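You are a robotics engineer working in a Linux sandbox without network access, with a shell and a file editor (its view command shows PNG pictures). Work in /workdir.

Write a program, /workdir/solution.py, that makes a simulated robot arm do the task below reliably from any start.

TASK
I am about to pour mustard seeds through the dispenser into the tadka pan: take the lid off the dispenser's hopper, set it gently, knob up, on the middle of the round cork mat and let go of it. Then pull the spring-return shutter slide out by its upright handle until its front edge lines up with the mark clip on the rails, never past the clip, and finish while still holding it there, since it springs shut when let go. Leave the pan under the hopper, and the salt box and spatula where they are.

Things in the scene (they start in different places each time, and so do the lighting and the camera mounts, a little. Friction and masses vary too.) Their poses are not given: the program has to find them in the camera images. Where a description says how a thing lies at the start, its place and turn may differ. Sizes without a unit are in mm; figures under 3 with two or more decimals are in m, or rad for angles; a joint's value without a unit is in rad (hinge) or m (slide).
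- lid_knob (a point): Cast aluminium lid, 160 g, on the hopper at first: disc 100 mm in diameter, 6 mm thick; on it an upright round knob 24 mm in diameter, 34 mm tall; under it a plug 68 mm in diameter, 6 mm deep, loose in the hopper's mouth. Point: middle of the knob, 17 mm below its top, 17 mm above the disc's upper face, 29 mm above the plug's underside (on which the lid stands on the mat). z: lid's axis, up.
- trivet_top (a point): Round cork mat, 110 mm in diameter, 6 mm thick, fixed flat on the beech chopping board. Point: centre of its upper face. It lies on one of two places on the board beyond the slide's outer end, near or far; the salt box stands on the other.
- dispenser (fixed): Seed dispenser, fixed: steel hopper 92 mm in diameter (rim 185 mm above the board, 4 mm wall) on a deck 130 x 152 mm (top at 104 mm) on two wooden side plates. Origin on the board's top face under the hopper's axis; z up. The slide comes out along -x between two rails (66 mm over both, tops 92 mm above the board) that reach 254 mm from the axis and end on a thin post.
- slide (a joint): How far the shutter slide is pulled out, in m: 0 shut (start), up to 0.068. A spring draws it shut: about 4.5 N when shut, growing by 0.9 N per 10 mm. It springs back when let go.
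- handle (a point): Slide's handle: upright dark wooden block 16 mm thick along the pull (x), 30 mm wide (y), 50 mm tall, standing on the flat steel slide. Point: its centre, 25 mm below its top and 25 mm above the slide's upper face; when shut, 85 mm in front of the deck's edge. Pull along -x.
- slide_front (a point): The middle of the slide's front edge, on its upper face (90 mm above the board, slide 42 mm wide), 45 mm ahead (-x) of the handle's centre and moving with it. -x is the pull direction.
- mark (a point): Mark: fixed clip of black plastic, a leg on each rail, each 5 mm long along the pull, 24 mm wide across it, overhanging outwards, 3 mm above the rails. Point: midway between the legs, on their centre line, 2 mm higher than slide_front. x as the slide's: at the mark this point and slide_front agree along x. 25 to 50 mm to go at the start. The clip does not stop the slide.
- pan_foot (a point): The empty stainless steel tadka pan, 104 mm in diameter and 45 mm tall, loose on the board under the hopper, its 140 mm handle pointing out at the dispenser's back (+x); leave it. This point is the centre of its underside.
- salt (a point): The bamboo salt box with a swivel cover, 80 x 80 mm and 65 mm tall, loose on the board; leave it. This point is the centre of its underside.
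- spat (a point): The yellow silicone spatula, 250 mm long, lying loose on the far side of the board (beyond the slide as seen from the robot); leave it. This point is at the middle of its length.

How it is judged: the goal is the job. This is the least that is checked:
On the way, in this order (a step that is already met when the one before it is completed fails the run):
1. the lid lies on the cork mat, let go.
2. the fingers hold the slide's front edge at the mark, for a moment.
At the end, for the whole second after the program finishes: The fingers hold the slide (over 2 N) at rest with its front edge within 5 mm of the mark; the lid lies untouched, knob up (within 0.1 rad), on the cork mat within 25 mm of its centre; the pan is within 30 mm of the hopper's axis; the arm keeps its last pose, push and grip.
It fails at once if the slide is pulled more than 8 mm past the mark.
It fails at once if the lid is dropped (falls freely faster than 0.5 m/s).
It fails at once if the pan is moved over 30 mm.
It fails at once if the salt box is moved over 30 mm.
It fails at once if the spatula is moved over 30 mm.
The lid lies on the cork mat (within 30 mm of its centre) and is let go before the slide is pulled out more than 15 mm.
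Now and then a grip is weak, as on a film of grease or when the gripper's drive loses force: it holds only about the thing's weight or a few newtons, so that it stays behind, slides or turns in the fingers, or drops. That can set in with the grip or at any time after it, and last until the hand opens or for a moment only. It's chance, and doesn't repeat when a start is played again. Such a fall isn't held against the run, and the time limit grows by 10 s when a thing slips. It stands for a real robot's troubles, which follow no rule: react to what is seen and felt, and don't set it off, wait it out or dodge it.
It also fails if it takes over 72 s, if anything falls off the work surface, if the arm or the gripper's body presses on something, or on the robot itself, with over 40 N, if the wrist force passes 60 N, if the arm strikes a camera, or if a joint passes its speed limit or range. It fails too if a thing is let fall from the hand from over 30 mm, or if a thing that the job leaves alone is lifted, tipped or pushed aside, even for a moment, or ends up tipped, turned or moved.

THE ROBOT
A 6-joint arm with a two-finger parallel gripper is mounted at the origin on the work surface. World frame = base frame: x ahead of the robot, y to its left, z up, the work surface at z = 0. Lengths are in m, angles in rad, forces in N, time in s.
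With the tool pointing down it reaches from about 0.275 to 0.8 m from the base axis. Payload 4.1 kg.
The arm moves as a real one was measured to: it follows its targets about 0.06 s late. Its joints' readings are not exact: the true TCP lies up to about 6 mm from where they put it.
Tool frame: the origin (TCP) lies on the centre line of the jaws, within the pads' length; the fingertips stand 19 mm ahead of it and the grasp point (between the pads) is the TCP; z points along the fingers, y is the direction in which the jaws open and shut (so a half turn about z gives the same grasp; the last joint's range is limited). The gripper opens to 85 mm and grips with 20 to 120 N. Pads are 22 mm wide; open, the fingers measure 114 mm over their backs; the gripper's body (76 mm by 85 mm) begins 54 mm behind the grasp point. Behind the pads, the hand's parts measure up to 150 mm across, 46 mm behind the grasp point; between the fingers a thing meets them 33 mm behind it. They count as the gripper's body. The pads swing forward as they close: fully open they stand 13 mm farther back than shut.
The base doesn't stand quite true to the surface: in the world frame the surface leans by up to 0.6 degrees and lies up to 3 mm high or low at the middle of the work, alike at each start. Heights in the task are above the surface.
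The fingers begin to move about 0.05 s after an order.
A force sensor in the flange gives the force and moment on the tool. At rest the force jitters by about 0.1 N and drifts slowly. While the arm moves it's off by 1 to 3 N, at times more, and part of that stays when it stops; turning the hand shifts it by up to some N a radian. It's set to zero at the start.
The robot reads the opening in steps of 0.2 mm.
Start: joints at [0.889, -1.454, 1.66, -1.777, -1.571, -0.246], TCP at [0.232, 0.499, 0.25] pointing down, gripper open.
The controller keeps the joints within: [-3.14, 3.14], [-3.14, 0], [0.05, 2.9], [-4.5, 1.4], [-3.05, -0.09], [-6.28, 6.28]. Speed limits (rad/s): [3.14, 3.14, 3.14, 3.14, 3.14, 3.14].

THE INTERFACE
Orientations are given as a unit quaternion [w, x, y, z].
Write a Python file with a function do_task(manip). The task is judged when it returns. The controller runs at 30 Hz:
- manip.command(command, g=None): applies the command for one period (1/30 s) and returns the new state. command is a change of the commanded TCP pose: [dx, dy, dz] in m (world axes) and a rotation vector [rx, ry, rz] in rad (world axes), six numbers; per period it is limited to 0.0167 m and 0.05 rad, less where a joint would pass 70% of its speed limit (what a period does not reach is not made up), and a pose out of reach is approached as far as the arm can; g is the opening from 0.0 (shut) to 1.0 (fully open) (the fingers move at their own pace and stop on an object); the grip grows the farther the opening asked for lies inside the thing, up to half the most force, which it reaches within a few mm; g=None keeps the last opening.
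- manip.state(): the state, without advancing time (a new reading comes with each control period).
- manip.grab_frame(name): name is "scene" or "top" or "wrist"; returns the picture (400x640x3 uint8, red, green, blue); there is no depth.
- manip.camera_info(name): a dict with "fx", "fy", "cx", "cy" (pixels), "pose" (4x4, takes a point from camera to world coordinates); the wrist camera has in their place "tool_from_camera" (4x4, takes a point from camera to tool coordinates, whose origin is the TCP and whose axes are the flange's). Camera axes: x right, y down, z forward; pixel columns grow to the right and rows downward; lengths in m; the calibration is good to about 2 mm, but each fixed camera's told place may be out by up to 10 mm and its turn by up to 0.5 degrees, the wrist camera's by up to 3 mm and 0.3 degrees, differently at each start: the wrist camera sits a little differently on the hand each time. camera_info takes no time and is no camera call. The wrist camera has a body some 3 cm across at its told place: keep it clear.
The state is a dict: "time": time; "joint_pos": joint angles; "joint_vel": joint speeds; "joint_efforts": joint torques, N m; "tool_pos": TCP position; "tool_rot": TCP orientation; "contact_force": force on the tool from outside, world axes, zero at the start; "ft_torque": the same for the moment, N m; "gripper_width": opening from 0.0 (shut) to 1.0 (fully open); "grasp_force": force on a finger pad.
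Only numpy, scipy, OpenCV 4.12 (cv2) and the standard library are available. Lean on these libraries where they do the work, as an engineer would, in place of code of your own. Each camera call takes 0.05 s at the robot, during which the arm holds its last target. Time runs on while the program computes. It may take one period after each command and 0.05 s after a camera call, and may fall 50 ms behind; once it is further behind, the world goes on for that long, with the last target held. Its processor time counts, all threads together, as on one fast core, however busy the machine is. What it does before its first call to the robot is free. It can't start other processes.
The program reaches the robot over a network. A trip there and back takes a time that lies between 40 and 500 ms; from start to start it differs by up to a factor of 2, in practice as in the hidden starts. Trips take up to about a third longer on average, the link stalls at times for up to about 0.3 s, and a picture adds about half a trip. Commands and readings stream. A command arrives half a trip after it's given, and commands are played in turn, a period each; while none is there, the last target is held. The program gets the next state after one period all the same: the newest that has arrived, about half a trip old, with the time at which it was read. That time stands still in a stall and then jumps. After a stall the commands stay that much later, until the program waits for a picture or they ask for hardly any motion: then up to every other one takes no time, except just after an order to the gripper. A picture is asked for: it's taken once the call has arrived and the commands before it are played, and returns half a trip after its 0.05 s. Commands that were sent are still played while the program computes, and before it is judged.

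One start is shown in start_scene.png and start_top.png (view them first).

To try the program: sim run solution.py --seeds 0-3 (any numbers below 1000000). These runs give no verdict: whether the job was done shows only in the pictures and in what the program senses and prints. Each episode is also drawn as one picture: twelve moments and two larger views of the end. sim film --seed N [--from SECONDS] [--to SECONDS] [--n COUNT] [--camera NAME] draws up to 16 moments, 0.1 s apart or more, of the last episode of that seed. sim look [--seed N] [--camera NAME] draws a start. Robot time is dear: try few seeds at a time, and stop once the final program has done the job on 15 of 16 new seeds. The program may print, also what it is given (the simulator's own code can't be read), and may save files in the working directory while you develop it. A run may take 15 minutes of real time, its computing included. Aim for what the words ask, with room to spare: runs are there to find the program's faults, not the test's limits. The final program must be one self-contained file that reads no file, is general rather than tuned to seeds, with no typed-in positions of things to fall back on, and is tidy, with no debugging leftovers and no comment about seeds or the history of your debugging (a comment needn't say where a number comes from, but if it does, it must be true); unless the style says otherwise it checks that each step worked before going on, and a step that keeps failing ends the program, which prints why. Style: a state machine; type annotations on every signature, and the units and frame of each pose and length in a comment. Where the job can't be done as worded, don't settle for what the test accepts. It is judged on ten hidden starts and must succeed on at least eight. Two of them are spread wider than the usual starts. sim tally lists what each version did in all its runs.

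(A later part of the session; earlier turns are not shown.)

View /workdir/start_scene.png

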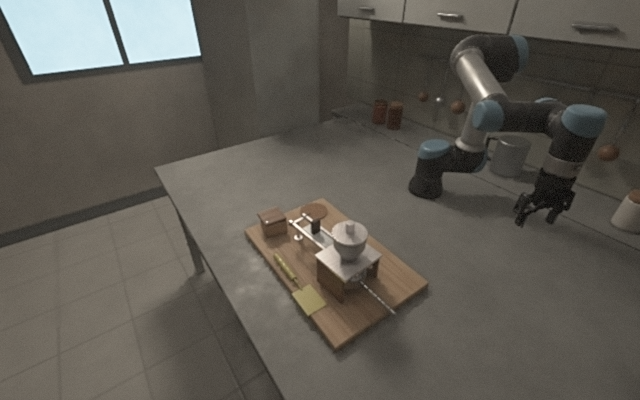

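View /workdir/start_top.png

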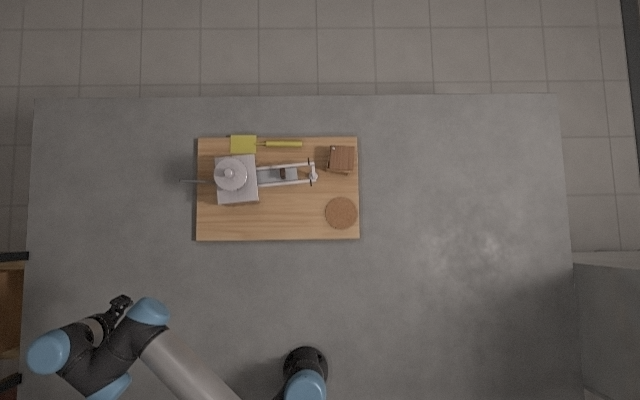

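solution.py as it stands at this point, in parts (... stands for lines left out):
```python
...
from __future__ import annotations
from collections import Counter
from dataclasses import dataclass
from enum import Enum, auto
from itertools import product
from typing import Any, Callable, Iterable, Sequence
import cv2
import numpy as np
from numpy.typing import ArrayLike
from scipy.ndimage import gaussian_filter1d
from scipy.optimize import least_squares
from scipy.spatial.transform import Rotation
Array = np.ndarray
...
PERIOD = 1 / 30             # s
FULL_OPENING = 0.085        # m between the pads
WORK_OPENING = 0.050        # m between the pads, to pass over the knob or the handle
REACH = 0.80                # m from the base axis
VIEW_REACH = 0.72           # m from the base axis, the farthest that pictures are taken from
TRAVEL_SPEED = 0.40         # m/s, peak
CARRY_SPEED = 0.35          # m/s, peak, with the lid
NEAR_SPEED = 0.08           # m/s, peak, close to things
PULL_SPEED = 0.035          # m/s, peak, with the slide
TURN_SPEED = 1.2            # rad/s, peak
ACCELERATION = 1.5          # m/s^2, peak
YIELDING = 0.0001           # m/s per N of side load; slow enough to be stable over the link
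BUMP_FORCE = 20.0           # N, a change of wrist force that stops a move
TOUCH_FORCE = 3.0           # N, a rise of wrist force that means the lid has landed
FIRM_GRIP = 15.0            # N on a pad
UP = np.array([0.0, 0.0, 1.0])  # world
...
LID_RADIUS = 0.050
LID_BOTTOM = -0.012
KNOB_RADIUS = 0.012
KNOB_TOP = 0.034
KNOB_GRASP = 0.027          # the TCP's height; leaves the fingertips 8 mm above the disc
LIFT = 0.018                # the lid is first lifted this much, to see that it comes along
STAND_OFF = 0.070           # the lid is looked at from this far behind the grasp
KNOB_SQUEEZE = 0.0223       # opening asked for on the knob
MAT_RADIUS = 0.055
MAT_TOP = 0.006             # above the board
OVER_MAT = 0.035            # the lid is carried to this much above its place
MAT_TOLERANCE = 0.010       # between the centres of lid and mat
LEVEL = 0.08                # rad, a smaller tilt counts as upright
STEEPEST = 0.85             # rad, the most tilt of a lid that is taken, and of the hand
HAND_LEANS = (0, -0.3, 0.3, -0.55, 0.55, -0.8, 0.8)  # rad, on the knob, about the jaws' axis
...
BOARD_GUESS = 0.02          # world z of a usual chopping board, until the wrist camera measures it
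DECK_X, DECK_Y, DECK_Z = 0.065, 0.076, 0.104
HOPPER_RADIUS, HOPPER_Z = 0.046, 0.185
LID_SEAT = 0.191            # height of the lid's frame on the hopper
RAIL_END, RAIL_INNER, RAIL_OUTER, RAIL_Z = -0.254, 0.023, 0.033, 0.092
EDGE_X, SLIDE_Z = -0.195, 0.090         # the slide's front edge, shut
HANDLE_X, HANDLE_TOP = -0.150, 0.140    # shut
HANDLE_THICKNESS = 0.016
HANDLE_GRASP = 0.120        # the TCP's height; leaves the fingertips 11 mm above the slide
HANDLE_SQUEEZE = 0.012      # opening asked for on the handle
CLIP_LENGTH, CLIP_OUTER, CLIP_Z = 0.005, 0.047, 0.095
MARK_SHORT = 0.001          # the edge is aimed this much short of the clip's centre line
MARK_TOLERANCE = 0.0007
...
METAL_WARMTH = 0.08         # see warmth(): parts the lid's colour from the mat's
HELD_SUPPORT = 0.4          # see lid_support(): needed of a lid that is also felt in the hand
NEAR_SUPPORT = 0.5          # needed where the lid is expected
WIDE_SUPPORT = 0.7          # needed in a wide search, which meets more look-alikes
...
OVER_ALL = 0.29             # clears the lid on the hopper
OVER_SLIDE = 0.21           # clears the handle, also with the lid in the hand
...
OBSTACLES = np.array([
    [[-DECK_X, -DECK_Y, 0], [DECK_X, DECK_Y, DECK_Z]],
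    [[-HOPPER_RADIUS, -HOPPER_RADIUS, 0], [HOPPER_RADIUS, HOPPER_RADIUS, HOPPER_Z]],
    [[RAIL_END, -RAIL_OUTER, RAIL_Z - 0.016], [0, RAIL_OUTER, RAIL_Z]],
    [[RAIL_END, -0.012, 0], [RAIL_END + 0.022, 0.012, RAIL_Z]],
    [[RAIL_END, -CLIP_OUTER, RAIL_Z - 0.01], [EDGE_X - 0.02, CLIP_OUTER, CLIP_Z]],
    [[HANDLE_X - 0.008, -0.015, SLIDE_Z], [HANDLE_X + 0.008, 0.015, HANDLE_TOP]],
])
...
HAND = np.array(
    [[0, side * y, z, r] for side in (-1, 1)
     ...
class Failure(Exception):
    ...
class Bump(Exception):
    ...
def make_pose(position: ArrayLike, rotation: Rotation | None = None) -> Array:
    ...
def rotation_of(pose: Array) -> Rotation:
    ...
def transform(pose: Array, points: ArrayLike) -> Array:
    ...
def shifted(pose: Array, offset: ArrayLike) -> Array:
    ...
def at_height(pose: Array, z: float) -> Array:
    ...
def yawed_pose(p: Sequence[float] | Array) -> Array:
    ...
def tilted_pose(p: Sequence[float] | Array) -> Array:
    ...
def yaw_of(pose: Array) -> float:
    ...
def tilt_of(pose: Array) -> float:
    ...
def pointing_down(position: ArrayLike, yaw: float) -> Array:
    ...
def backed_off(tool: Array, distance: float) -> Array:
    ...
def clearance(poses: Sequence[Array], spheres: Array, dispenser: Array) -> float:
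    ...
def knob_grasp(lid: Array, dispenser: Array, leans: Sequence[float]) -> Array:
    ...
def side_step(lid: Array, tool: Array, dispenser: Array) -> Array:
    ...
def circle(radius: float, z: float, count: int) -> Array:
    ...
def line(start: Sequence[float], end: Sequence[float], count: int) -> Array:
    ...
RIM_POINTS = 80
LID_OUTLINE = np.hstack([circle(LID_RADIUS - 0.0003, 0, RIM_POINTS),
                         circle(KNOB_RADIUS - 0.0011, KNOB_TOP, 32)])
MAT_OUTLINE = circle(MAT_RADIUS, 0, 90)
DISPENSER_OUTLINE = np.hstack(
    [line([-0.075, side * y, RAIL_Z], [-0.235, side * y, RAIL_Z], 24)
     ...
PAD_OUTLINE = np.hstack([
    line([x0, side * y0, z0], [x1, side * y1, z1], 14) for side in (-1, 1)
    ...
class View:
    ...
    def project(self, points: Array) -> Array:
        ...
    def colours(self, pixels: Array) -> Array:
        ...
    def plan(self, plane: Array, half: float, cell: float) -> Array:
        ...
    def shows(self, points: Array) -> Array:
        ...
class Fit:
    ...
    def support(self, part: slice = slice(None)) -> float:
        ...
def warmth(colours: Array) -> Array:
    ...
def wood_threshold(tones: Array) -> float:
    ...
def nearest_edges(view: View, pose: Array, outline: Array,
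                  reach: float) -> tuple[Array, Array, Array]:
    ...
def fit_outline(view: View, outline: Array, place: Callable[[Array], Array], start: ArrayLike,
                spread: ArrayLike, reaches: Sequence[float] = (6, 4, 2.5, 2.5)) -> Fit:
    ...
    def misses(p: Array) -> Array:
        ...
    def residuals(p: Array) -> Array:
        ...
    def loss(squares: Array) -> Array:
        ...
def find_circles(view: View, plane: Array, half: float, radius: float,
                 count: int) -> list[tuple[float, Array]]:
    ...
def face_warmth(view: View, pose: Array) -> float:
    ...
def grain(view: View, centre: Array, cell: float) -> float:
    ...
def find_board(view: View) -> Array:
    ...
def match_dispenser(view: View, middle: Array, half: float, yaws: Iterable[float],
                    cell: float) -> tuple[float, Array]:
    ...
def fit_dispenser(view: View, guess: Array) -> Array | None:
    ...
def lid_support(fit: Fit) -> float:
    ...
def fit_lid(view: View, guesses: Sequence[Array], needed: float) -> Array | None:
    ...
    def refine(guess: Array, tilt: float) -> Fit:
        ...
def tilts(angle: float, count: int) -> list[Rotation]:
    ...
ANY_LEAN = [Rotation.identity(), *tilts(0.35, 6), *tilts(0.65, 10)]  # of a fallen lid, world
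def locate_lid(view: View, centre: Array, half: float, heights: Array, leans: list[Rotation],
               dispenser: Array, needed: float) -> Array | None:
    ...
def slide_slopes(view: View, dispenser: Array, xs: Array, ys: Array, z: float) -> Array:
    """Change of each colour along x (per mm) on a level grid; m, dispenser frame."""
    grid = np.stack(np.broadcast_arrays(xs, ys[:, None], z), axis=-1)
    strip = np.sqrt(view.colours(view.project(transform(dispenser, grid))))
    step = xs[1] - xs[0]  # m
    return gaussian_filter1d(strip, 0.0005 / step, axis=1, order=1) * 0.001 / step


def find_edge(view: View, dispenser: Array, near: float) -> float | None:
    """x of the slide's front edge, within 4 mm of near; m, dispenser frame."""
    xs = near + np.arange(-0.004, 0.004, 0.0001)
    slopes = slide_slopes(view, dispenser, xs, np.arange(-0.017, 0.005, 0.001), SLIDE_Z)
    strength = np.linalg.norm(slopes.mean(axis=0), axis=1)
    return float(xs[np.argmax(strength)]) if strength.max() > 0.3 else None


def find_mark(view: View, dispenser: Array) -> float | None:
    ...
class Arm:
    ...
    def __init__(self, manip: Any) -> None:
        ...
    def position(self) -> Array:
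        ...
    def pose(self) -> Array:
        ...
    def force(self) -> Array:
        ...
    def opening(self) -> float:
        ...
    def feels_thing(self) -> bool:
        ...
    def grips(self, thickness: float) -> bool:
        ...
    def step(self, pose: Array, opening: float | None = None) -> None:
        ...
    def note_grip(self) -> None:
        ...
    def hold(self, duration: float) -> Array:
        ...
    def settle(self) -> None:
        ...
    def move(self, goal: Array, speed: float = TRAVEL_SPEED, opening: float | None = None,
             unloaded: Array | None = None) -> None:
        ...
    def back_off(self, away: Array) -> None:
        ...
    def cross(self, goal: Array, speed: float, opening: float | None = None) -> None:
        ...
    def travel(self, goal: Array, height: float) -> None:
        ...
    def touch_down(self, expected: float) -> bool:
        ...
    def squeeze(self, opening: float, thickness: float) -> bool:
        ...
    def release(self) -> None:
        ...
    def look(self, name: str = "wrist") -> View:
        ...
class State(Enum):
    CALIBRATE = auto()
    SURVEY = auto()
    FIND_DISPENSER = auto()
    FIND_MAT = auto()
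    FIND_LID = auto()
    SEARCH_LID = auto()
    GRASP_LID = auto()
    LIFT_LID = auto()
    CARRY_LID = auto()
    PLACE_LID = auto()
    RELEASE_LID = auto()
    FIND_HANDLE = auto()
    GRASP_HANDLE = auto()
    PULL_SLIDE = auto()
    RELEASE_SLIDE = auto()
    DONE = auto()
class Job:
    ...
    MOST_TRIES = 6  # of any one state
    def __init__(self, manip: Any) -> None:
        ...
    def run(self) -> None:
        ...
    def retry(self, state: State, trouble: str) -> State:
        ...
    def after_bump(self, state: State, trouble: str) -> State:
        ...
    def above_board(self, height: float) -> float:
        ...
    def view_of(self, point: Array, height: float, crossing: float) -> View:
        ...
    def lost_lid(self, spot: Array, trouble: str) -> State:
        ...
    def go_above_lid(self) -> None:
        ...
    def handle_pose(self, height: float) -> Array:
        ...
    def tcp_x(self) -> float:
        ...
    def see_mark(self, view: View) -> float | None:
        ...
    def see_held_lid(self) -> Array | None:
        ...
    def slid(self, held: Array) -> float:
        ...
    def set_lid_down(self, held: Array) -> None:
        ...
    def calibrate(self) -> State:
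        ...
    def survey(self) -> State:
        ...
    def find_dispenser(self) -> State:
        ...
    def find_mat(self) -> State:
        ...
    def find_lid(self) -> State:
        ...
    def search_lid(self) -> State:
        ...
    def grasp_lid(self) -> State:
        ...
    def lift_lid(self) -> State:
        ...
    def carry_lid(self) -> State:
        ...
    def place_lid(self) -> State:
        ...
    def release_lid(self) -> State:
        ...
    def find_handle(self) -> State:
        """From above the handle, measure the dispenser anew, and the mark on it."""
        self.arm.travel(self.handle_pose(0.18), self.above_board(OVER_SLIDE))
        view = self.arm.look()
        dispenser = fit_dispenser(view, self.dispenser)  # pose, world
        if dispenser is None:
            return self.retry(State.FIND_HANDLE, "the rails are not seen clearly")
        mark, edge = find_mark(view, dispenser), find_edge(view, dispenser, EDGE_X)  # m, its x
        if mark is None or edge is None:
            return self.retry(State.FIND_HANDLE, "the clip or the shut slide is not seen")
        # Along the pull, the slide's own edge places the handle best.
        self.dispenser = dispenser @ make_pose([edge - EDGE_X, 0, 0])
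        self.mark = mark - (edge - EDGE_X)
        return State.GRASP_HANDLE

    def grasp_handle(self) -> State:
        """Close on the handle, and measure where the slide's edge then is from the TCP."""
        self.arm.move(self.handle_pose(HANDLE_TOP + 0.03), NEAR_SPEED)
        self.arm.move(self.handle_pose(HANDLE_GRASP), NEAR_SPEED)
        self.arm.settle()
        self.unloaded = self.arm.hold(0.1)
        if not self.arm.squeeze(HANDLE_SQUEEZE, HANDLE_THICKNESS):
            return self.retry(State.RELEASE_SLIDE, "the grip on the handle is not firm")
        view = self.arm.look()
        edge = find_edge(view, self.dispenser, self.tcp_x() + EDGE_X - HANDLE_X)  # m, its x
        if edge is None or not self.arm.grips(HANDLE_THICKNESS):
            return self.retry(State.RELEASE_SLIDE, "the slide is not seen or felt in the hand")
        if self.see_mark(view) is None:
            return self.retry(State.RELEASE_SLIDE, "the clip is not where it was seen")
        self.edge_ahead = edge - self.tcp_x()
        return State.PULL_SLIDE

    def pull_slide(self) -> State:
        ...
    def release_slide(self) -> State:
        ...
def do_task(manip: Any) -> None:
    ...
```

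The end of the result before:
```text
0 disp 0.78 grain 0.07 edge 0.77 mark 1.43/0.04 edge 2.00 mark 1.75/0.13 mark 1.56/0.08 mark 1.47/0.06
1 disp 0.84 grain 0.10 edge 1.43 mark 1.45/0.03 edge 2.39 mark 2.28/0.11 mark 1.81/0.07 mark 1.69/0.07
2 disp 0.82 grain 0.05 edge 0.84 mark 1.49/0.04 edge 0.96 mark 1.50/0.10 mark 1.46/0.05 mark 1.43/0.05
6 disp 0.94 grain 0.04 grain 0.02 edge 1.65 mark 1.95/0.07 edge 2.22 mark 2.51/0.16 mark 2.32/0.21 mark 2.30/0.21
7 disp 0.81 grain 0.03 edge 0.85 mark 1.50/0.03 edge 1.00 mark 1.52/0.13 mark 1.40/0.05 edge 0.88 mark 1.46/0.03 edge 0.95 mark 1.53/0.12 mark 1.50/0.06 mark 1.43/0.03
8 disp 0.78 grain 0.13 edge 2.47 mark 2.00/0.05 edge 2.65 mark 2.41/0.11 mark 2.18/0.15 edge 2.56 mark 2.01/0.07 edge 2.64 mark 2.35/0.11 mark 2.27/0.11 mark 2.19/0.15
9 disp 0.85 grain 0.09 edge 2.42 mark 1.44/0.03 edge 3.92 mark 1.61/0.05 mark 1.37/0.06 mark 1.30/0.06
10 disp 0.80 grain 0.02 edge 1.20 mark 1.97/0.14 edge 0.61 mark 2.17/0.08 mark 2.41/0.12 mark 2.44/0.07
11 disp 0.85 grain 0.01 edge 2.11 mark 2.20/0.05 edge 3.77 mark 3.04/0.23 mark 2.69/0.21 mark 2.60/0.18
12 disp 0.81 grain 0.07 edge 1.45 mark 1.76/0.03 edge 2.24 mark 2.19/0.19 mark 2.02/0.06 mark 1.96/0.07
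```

```bash
cd /workdir; python3 - <<'E'
exec(open('/workdir/dev/ed.py').read())
rep('''def find_edge(view: View, dispenser: Array, near: float) -> float | None:
    """x of the slide's front edge, within 4 mm of near; m, dispenser frame."""
    xs = near + np.arange(-0.004, 0.004, 0.0001)
''','''def find_edge(view: View, dispenser: Array, near: float, within: float) -> float | None:
    """x of the slide's front edge, within a distance of near; m, dispenser frame."""
    xs = near + np.arange(-within, within, 0.0001)
''')
rep("return float(xs[np.argmax(strength)]) if strength.max() > 0.3 else None","return float(xs[np.argmax(strength)]) if strength.max() > 0.15 else None")
rep('''        mark, edge = find_mark(view, dispenser), find_edge(view, dispenser, EDGE_X)  # m, its x
''','''        mark = find_mark(view, dispenser)                   # m, dispenser x
        edge = find_edge(view, dispenser, EDGE_X, 0.003)    # m, dispenser x
''')
rep('''        edge = find_edge(view, self.dispenser, self.tcp_x() + EDGE_X - HANDLE_X)  # m, its x
''','''        expected = self.tcp_x() + EDGE_X - HANDLE_X                 # m, dispenser x
        edge = find_edge(view, self.dispenser, expected, 0.002)     # m, dispenser x
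''')
save()
E
awk 'length>100' solution.py; sed -n '/^# -* vision/,/^# -* arm/p' solution.py | sed -n '1,400p' | grep -n "def \|#" | head -80; md5sum solution.py; sim run solution.py --seeds 1000-1005 | tee dev/f1.txt | grep -v '^ *[0-9.]* s  [A-Z_]*$'
```

```text
1:# ------------------------------------------------------------------------------------ vision
7:    image: Array                # red, green, blue, float32
8:    intrinsics: Array           # 3x3, px
9:    camera: Array               # pose, world
10:    tool: Array | None = None   # pose, world, if the hand is in the picture
11:    opening: float = 0.0        # m between the pads
13:    def project(self, points: Array) -> Array:
18:    def colours(self, pixels: Array) -> Array:
23:    def plan(self, plane: Array, half: float, cell: float) -> Array:
32:    def shows(self, points: Array) -> Array:
39:        eye = transform(to_tool, self.camera[:3, 3])  # m, tool frame
41:        # Where each line of sight passes the fingertips' level: m, tool frame.
53:    pose: Array         # world
54:    seen: Array         # per outline point: it should be visible
55:    matched: Array      # per outline point: an edge runs through it
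57:    def support(self, part: slice = slice(None)) -> float:
62:def warmth(colours: Array) -> Array:
67:def wood_threshold(tones: Array) -> float:
73:def nearest_edges(view: View, pose: Array, outline: Array,
80:    across, along = np.arange(-reach - 3, reach + 3.1, 0.5), np.arange(-2, 3)  # px
98:def fit_outline(view: View, outline: Array, place: Callable[[Array], Array], start: ArrayLike,
106:    def misses(p: Array) -> Array:
109:    def residuals(p: Array) -> Array:
112:    def loss(squares: Array) -> Array:
129:def find_circles(view: View, plane: Array, half: float, radius: float,
132:    cell, rim = 0.002, radius + 0.006  # m
140:    # Edge directions are compared at twice their angle, so that light or dark doesn't matter.
152:def face_warmth(view: View, pose: Array) -> float:
158:def grain(view: View, centre: Array, cell: float) -> float:
169:def find_board(view: View) -> Array:
171:    cell = 0.004  # m
173:    y, x = (np.indices(tone.shape) - len(tone) // 2) * cell  # m, world
184:def match_dispenser(view: View, middle: Array, half: float, yaws: Iterable[float],
191:    middle_x, extent = (RAIL_END + DECK_X) / 2, 0.185  # m, dispenser frame
199:        x, y = u * cos + v * sin + middle_x, np.abs(v * cos - u * sin)  # m, dispenser frame
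212:def fit_dispenser(view: View, guess: Array) -> Array | None:
221:def lid_support(fit: Fit) -> float:
226:def fit_lid(view: View, guesses: Sequence[Array], needed: float) -> Array | None:
231:    def refine(guess: Array, tilt: float) -> Fit:
248:def tilts(angle: float, count: int) -> list[Rotation]:
253:ANY_LEAN = [Rotation.identity(), *tilts(0.35, 6), *tilts(0.65, 10)]  # of a fallen lid, world
256:def locate_lid(view: View, centre: Array, half: float, heights: Array, leans: list[Rotation],
265:        x, y, z = transform(to_dispenser, pose[:3, 3])  # m, dispenser frame
278:def slide_slopes(view: View, dispenser: Array, xs: Array, ys: Array, z: float) -> Array:
282:    step = xs[1] - xs[0]  # m
286:def find_edge(view: View, dispenser: Array, near: float, within: float) -> float | None:
294:def find_mark(view: View, dispenser: Array) -> float | None:
296:    step = 0.0001  # m
306:# --------------------------------------------------------------------------------------- arm
11a64d448591c234b9973f0a7be47590  solution.py
seed 1000: ran (36.53 s, 0.33 s of it while the program computed)
  peaks (forces smoothed over 0.04 s; joint_speed as a share of its limit): {'wrist_N': 12.21, 'joint_speed': 0.49}
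  printed:
             the lid stands 0.8 mm from the mat's centre
             the edge is held 0.9 mm short of the clip's middle
seed 1001: ran (48.33 s, 1.17 s of it while the program computed)
  peaks (forces smoothed over 0.04 s; joint_speed as a share of its limit): {'wrist_N': 10.55, 'joint_speed': 0.48}
  printed:
             the grip is weak; the lid slid 0 mm
             the lid stands 1.3 mm from the mat's centre
             the edge is held 1.0 mm short of the clip's middle
seed 1002: ran (38.13 s, 0.76 s of it while the program computed)
  peaks (forces smoothed over 0.04 s; joint_speed as a share of its limit): {'wrist_N': 13.67, 'joint_speed': 0.48}
  printed:
             the lid stands 0.5 mm from the mat's centre
             the edge is held 1.0 mm short of the clip's middle
seed 1003: ran (37.39 s, 0.34 s of it while the program computed)
  peaks (forces smoothed over 0.04 s; joint_speed as a share of its limit): {'wrist_N': 7.59, 'joint_speed': 0.43}
  printed:
             the lid stands 0.7 mm from the mat's centre
             the edge is held 0.9 mm short of the clip's middle
seed 1004: ran (34.67 s, 0.53 s of it while the program computed)
  peaks (forces smoothed over 0.04 s; joint_speed as a share of its limit): {'wrist_N': 8.42, 'joint_speed': 0.43}
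  printed:
             the lid stands 1.1 mm from the mat's centre
             the edge is held 1.0 mm short of the clip's middle
seed 1005: ran (39.65 s, 0.86 s of it while the program computed)
  peaks (forces smoothed over 0.04 s; joint_speed as a share of its limit): {'wrist_N': 9.75, 'joint_speed': 0.48}
  printed:
             the lid stands 0.8 mm from the mat's centre
             the edge is held 0.9 mm short of the clip's middle
seed 1000 drawn, picture: /workdir/pics/film_24_1000.png
seed 1001 drawn, picture: /workdir/pics/film_24_1001.png
seed 1002 drawn, picture: /workdir/pics/film_24_1002.png
seed 1003 drawn, picture: /workdir/pics/film_24_1003.png
seed 1004 drawn, picture: /workdir/pics/film_24_1004.png
seed 1005 drawn, picture: /workdir/pics/film_24_1005.png
6 run
```

```bash
cd /workdir; sed -n '/seed 1001: ran/,/seed 1002/p' dev/f1.txt; sim run solution.py --seeds 1006-1010 | tee dev/f2.txt | grep -v '^ *[0-9.]* s  [A-Z_]*$'
```

View /workdir/pics/film_24_1001.png

```text
seed 1001: ran (48.33 s, 1.17 s of it while the program computed)
  peaks (forces smoothed over 0.04 s; joint_speed as a share of its limit): {'wrist_N': 10.55, 'joint_speed': 0.48}
  printed:
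      0.0 s  CALIBRATE
      0.4 s  SURVEY
      1.1 s  FIND_DISPENSER
      5.4 s  FIND_MAT
     11.9 s  FIND_LID
     12.5 s  GRASP_LID
     15.1 s  LIFT_LID
             the grip is weak; the lid slid 0 mm
     18.5 s  RELEASE_LID
     19.5 s  FIND_LID
     20.0 s  GRASP_LID
     22.6 s  LIFT_LID
     23.5 s  CARRY_LID
     27.0 s  PLACE_LID
     34.4 s  RELEASE_LID
     35.3 s  FIND_LID
             the lid stands 1.3 mm from the mat's centre
     35.9 s  FIND_HANDLE
     40.1 s  GRASP_HANDLE
     43.3 s  PULL_SLIDE
             the edge is held 1.0 mm short of the clip's middle
seed 1002: ran (38.13 s, 0.76 s of it while the program computed)
seed 1006: ran (39.93 s, 0.89 s of it while the program computed)
  peaks (forces smoothed over 0.04 s; joint_speed as a share of its limit): {'wrist_N': 12.21, 'joint_speed': 0.49}
  printed:
             the lid stands 0.7 mm from the mat's centre
             the edge is held 1.0 mm short of the clip's middle
seed 1007: ran (37.85 s, 0.88 s of it while the program computed)
  peaks (forces smoothed over 0.04 s; joint_speed as a share of its limit): {'wrist_N': 8.67, 'joint_speed': 0.46}
  printed:
             the lid stands 0.7 mm from the mat's centre
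             the edge is held 1.0 mm short of the clip's middle
seed 1008: ran (40.33 s, 0.69 s of it while the program computed)
  peaks (forces smoothed over 0.04 s; joint_speed as a share of its limit): {'wrist_N': 9.45, 'joint_speed': 0.48}
  printed:
             the lid stands 0.7 mm from the mat's centre
             the edge is held 1.0 mm short of the clip's middle
seed 1009: ran (35.67 s, 0.53 s of it while the program computed)
  peaks (forces smoothed over 0.04 s; joint_speed as a share of its limit): {'wrist_N': 8.3, 'joint_speed': 0.45}
  printed:
             the lid stands 0.2 mm from the mat's centre
             the edge is held 1.0 mm short of the clip's middle
seed 1010: ran (36.11 s, 1.16 s of it while the program computed)
  peaks (forces smoothed over 0.04 s; joint_speed as a share of its limit): {'wrist_N': 13.09, 'joint_speed': 0.48}
  printed:
             the lid stands 1.2 mm from the mat's centre
             the edge is held 0.9 mm short of the clip's middle
seed 1006 drawn, picture: /workdir/pics/film_29_1006.png
seed 1007 drawn, picture: /workdir/pics/film_29_1007.png
seed 1008 drawn, picture: /workdir/pics/film_29_1008.png
seed 1009 drawn, picture: /workdir/pics/film_29_1009.png
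seed 1010 drawn, picture: /workdir/pics/film_29_1010.png
5 run
```

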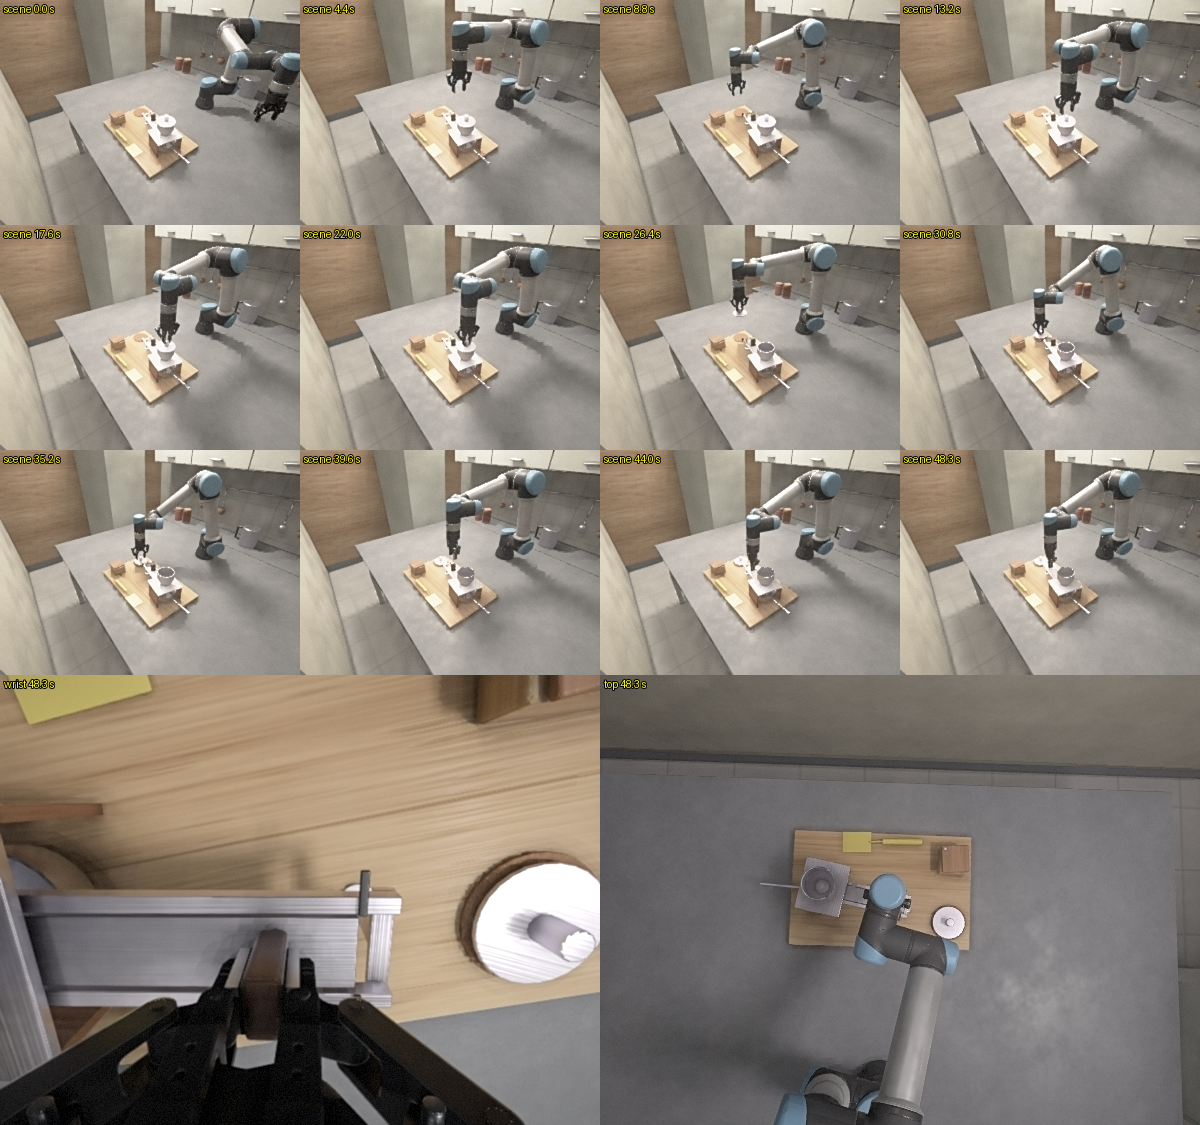

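```bash
cd /workdir; sim run solution.py --seeds 1011-1015 | tee dev/f3.txt | grep -v '^ *[0-9.]* s  [A-Z_]*$'; python3 - <<'E'
import cv2,glob,numpy as np
W=[];T=[]
for s in range(1000,1016):
    im=cv2.imread(glob.glob(f'/workdir/pics/film_*_{s}.png')[0])
    W.append(cv2.putText(cv2.resize(im[780:1040,200:600],None,fx=1.2,fy=1.2,interpolation=cv2.INTER_CUBIC),str(s),(5,22),0,.7,(0,0,255),2))
    T.append(cv2.putText(cv2.resize(im[790:1010,730:1050],None,fx=1.5,fy=1.5,interpolation=cv2.INTER_CUBIC),str(s),(5,22),0,.7,(0,0,255),2))
for n,L in(('z',W),('z2',T)): cv2.imwrite(f'/workdir/dev/{n}.png',np.vstack([np.hstack(L[i:i+4]) for i in range(0,16,4)]))
E
sim tally; md5sum solution.py
```

View /workdir/dev/z.png

View /workdir/dev/z2.png

```text
seed 1011: ran (37.97 s, 1.12 s of it while the program computed)
  peaks (forces smoothed over 0.04 s; joint_speed as a share of its limit): {'wrist_N': 8.24, 'joint_speed': 0.45}
  printed:
             the lid stands 1.8 mm from the mat's centre
             the edge is held 1.0 mm short of the clip's middle
seed 1012: ran (38.83 s, 0.33 s of it while the program computed)
  peaks (forces smoothed over 0.04 s; joint_speed as a share of its limit): {'wrist_N': 9.58, 'joint_speed': 0.43}
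  printed:
             the lid stands 1.8 mm from the mat's centre
             the edge is held 0.9 mm short of the clip's middle
seed 1013: ran (34.76 s, 0.7 s of it while the program computed)
  peaks (forces smoothed over 0.04 s; joint_speed as a share of its limit): {'wrist_N': 15.96, 'joint_speed': 0.48}
  printed:
             the lid stands 0.5 mm from the mat's centre
             the edge is held 1.0 mm short of the clip's middle
seed 1014: ran (36.43 s, 0.7 s of it while the program computed)
  peaks (forces smoothed over 0.04 s; joint_speed as a share of its limit): {'wrist_N': 15.77, 'joint_speed': 0.49}
  printed:
             the lid stands 0.5 mm from the mat's centre
             the edge is held 0.9 mm short of the clip's middle
seed 1015: ran (39.06 s, 0.49 s of it while the program computed)
  peaks (forces smoothed over 0.04 s; joint_speed as a share of its limit): {'wrist_N': 10.58, 'joint_speed': 0.47}
  printed:
             the lid stands 0.8 mm from the mat's centre
             the edge is held 0.9 mm short of the clip's middle
seed 1011 drawn, picture: /workdir/pics/film_34_1011.png
seed 1012 drawn, picture: /workdir/pics/film_34_1012.png
seed 1013 drawn, picture: /workdir/pics/film_34_1013.png
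seed 1014 drawn, picture: /workdir/pics/film_34_1014.png
seed 1015 drawn, picture: /workdir/pics/film_34_1015.png
5 run
version 1, dev/probe0.py: 1 runs, on seeds 0; peak wrist force 1 N, highest fall 0 mm, largest shift of a thing to be left alone 0 mm
version 2, dev/run.py: 3 runs, on seeds 13,16,29; peak wrist force 4 N, highest fall 0 mm, largest shift of a thing to be left alone 0 mm
version 3, dev/run.py: 1 runs, on seeds 16; peak wrist force 16 N, highest fall 0 mm, largest shift of a thing to be left alone 0 mm
version 4, dev/run.py: 3 runs, on seeds 0-2; peak wrist force 35 N, highest fall 0 mm, largest shift of a thing to be left alone 0 mm
version 5, dev/run.py: 1 runs, on seeds 1; peak wrist force 4 N, highest fall 87 mm, largest shift of a thing to be left alone 0 mm
version 6, dev/run.py: 1 runs, on seeds 1; peak wrist force 3 N, highest fall 75 mm, largest shift of a thing to be left alone 0 mm
version 7, dev/run.py: 1 runs, on seeds 82; peak wrist force 3 N, highest fall 20 mm, largest shift of a thing to be left alone 0 mm
version 8, dev/run.py: 1 runs, on seeds 90; peak wrist force 13 N, highest fall 150 mm, largest shift of a thing to be left alone 0 mm
version 9, dev/run.py: 1 runs, on seeds 1; peak wrist force 22 N, highest fall 81 mm, largest shift of a thing to be left alone 0 mm
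version 10, dev/run.py: 1 runs, on seeds 3; peak wrist force 16 N, highest fall 6 mm, largest shift of a thing to be left alone 0 mm
version 11, dev/run.py: 4 runs, on seeds 200-203; peak wrist force 11 N, highest fall 0 mm, largest shift of a thing to be left alone 0 mm
version 12, solution.py as it stands: 16 runs, on seeds 1000-1015; peak wrist force 16 N, highest fall 0 mm, largest shift of a thing to be left alone 0 mm
11a64d448591c234b9973f0a7be47590  solution.py
```

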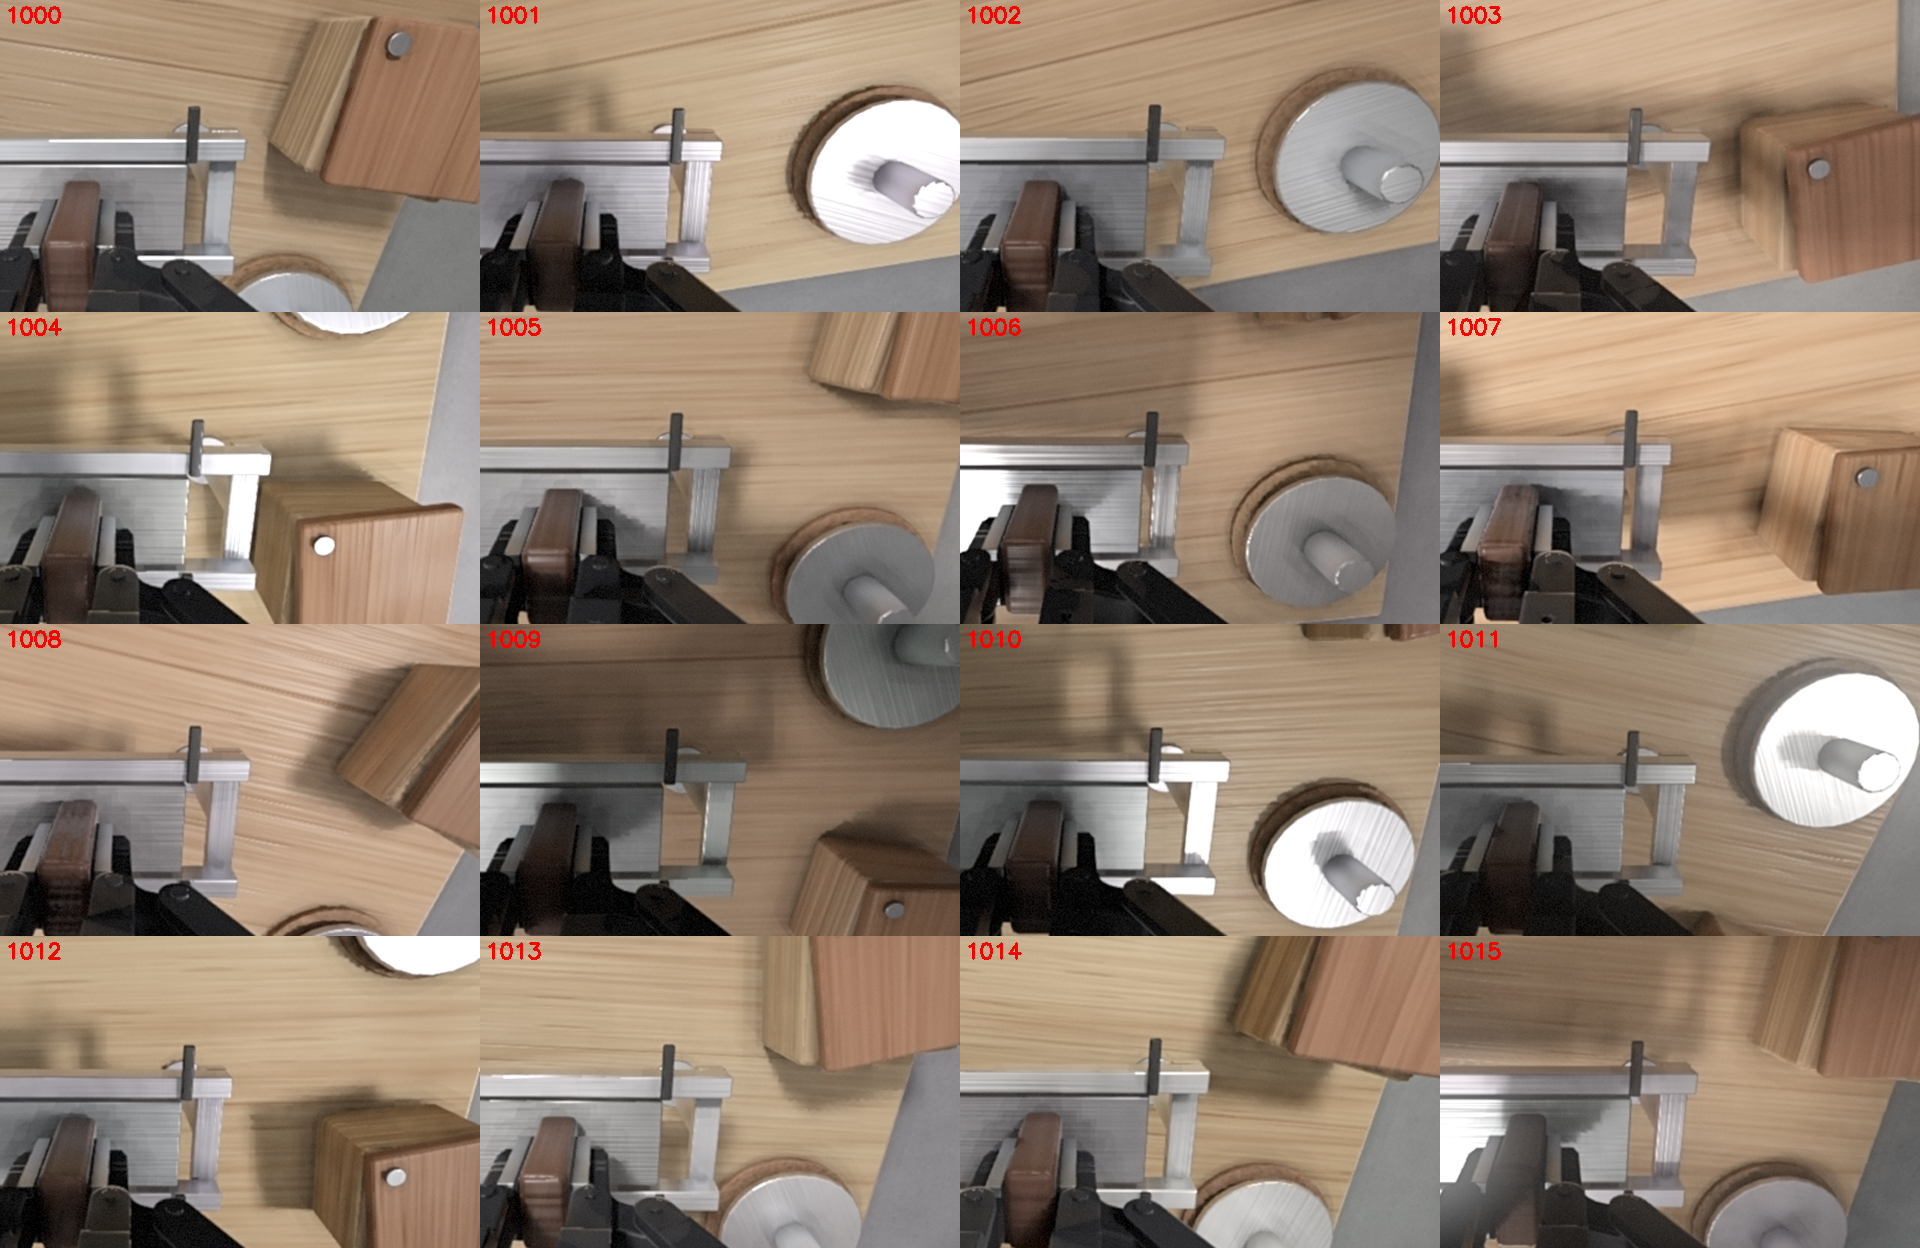

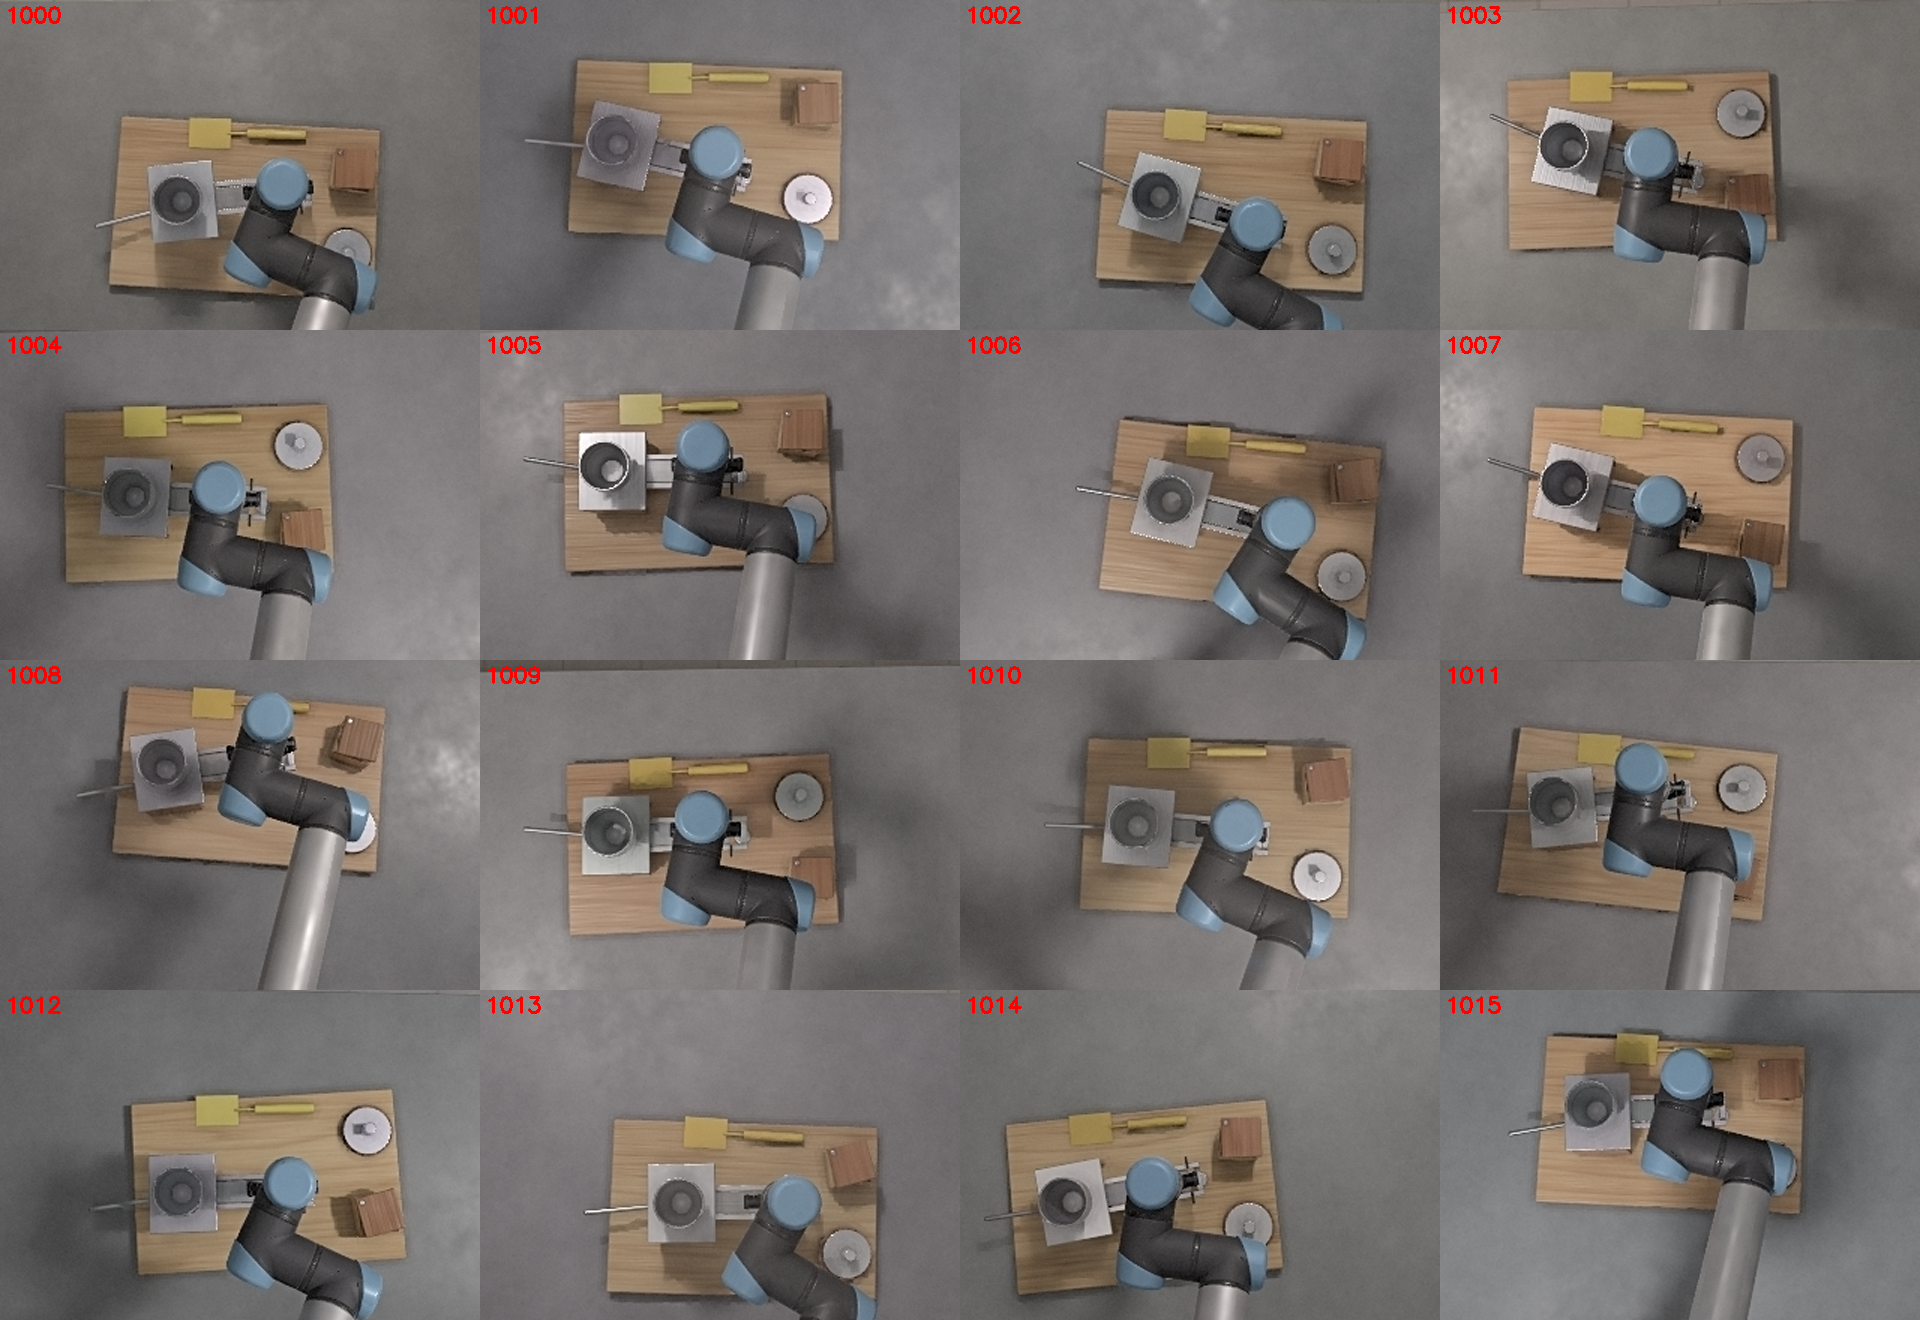

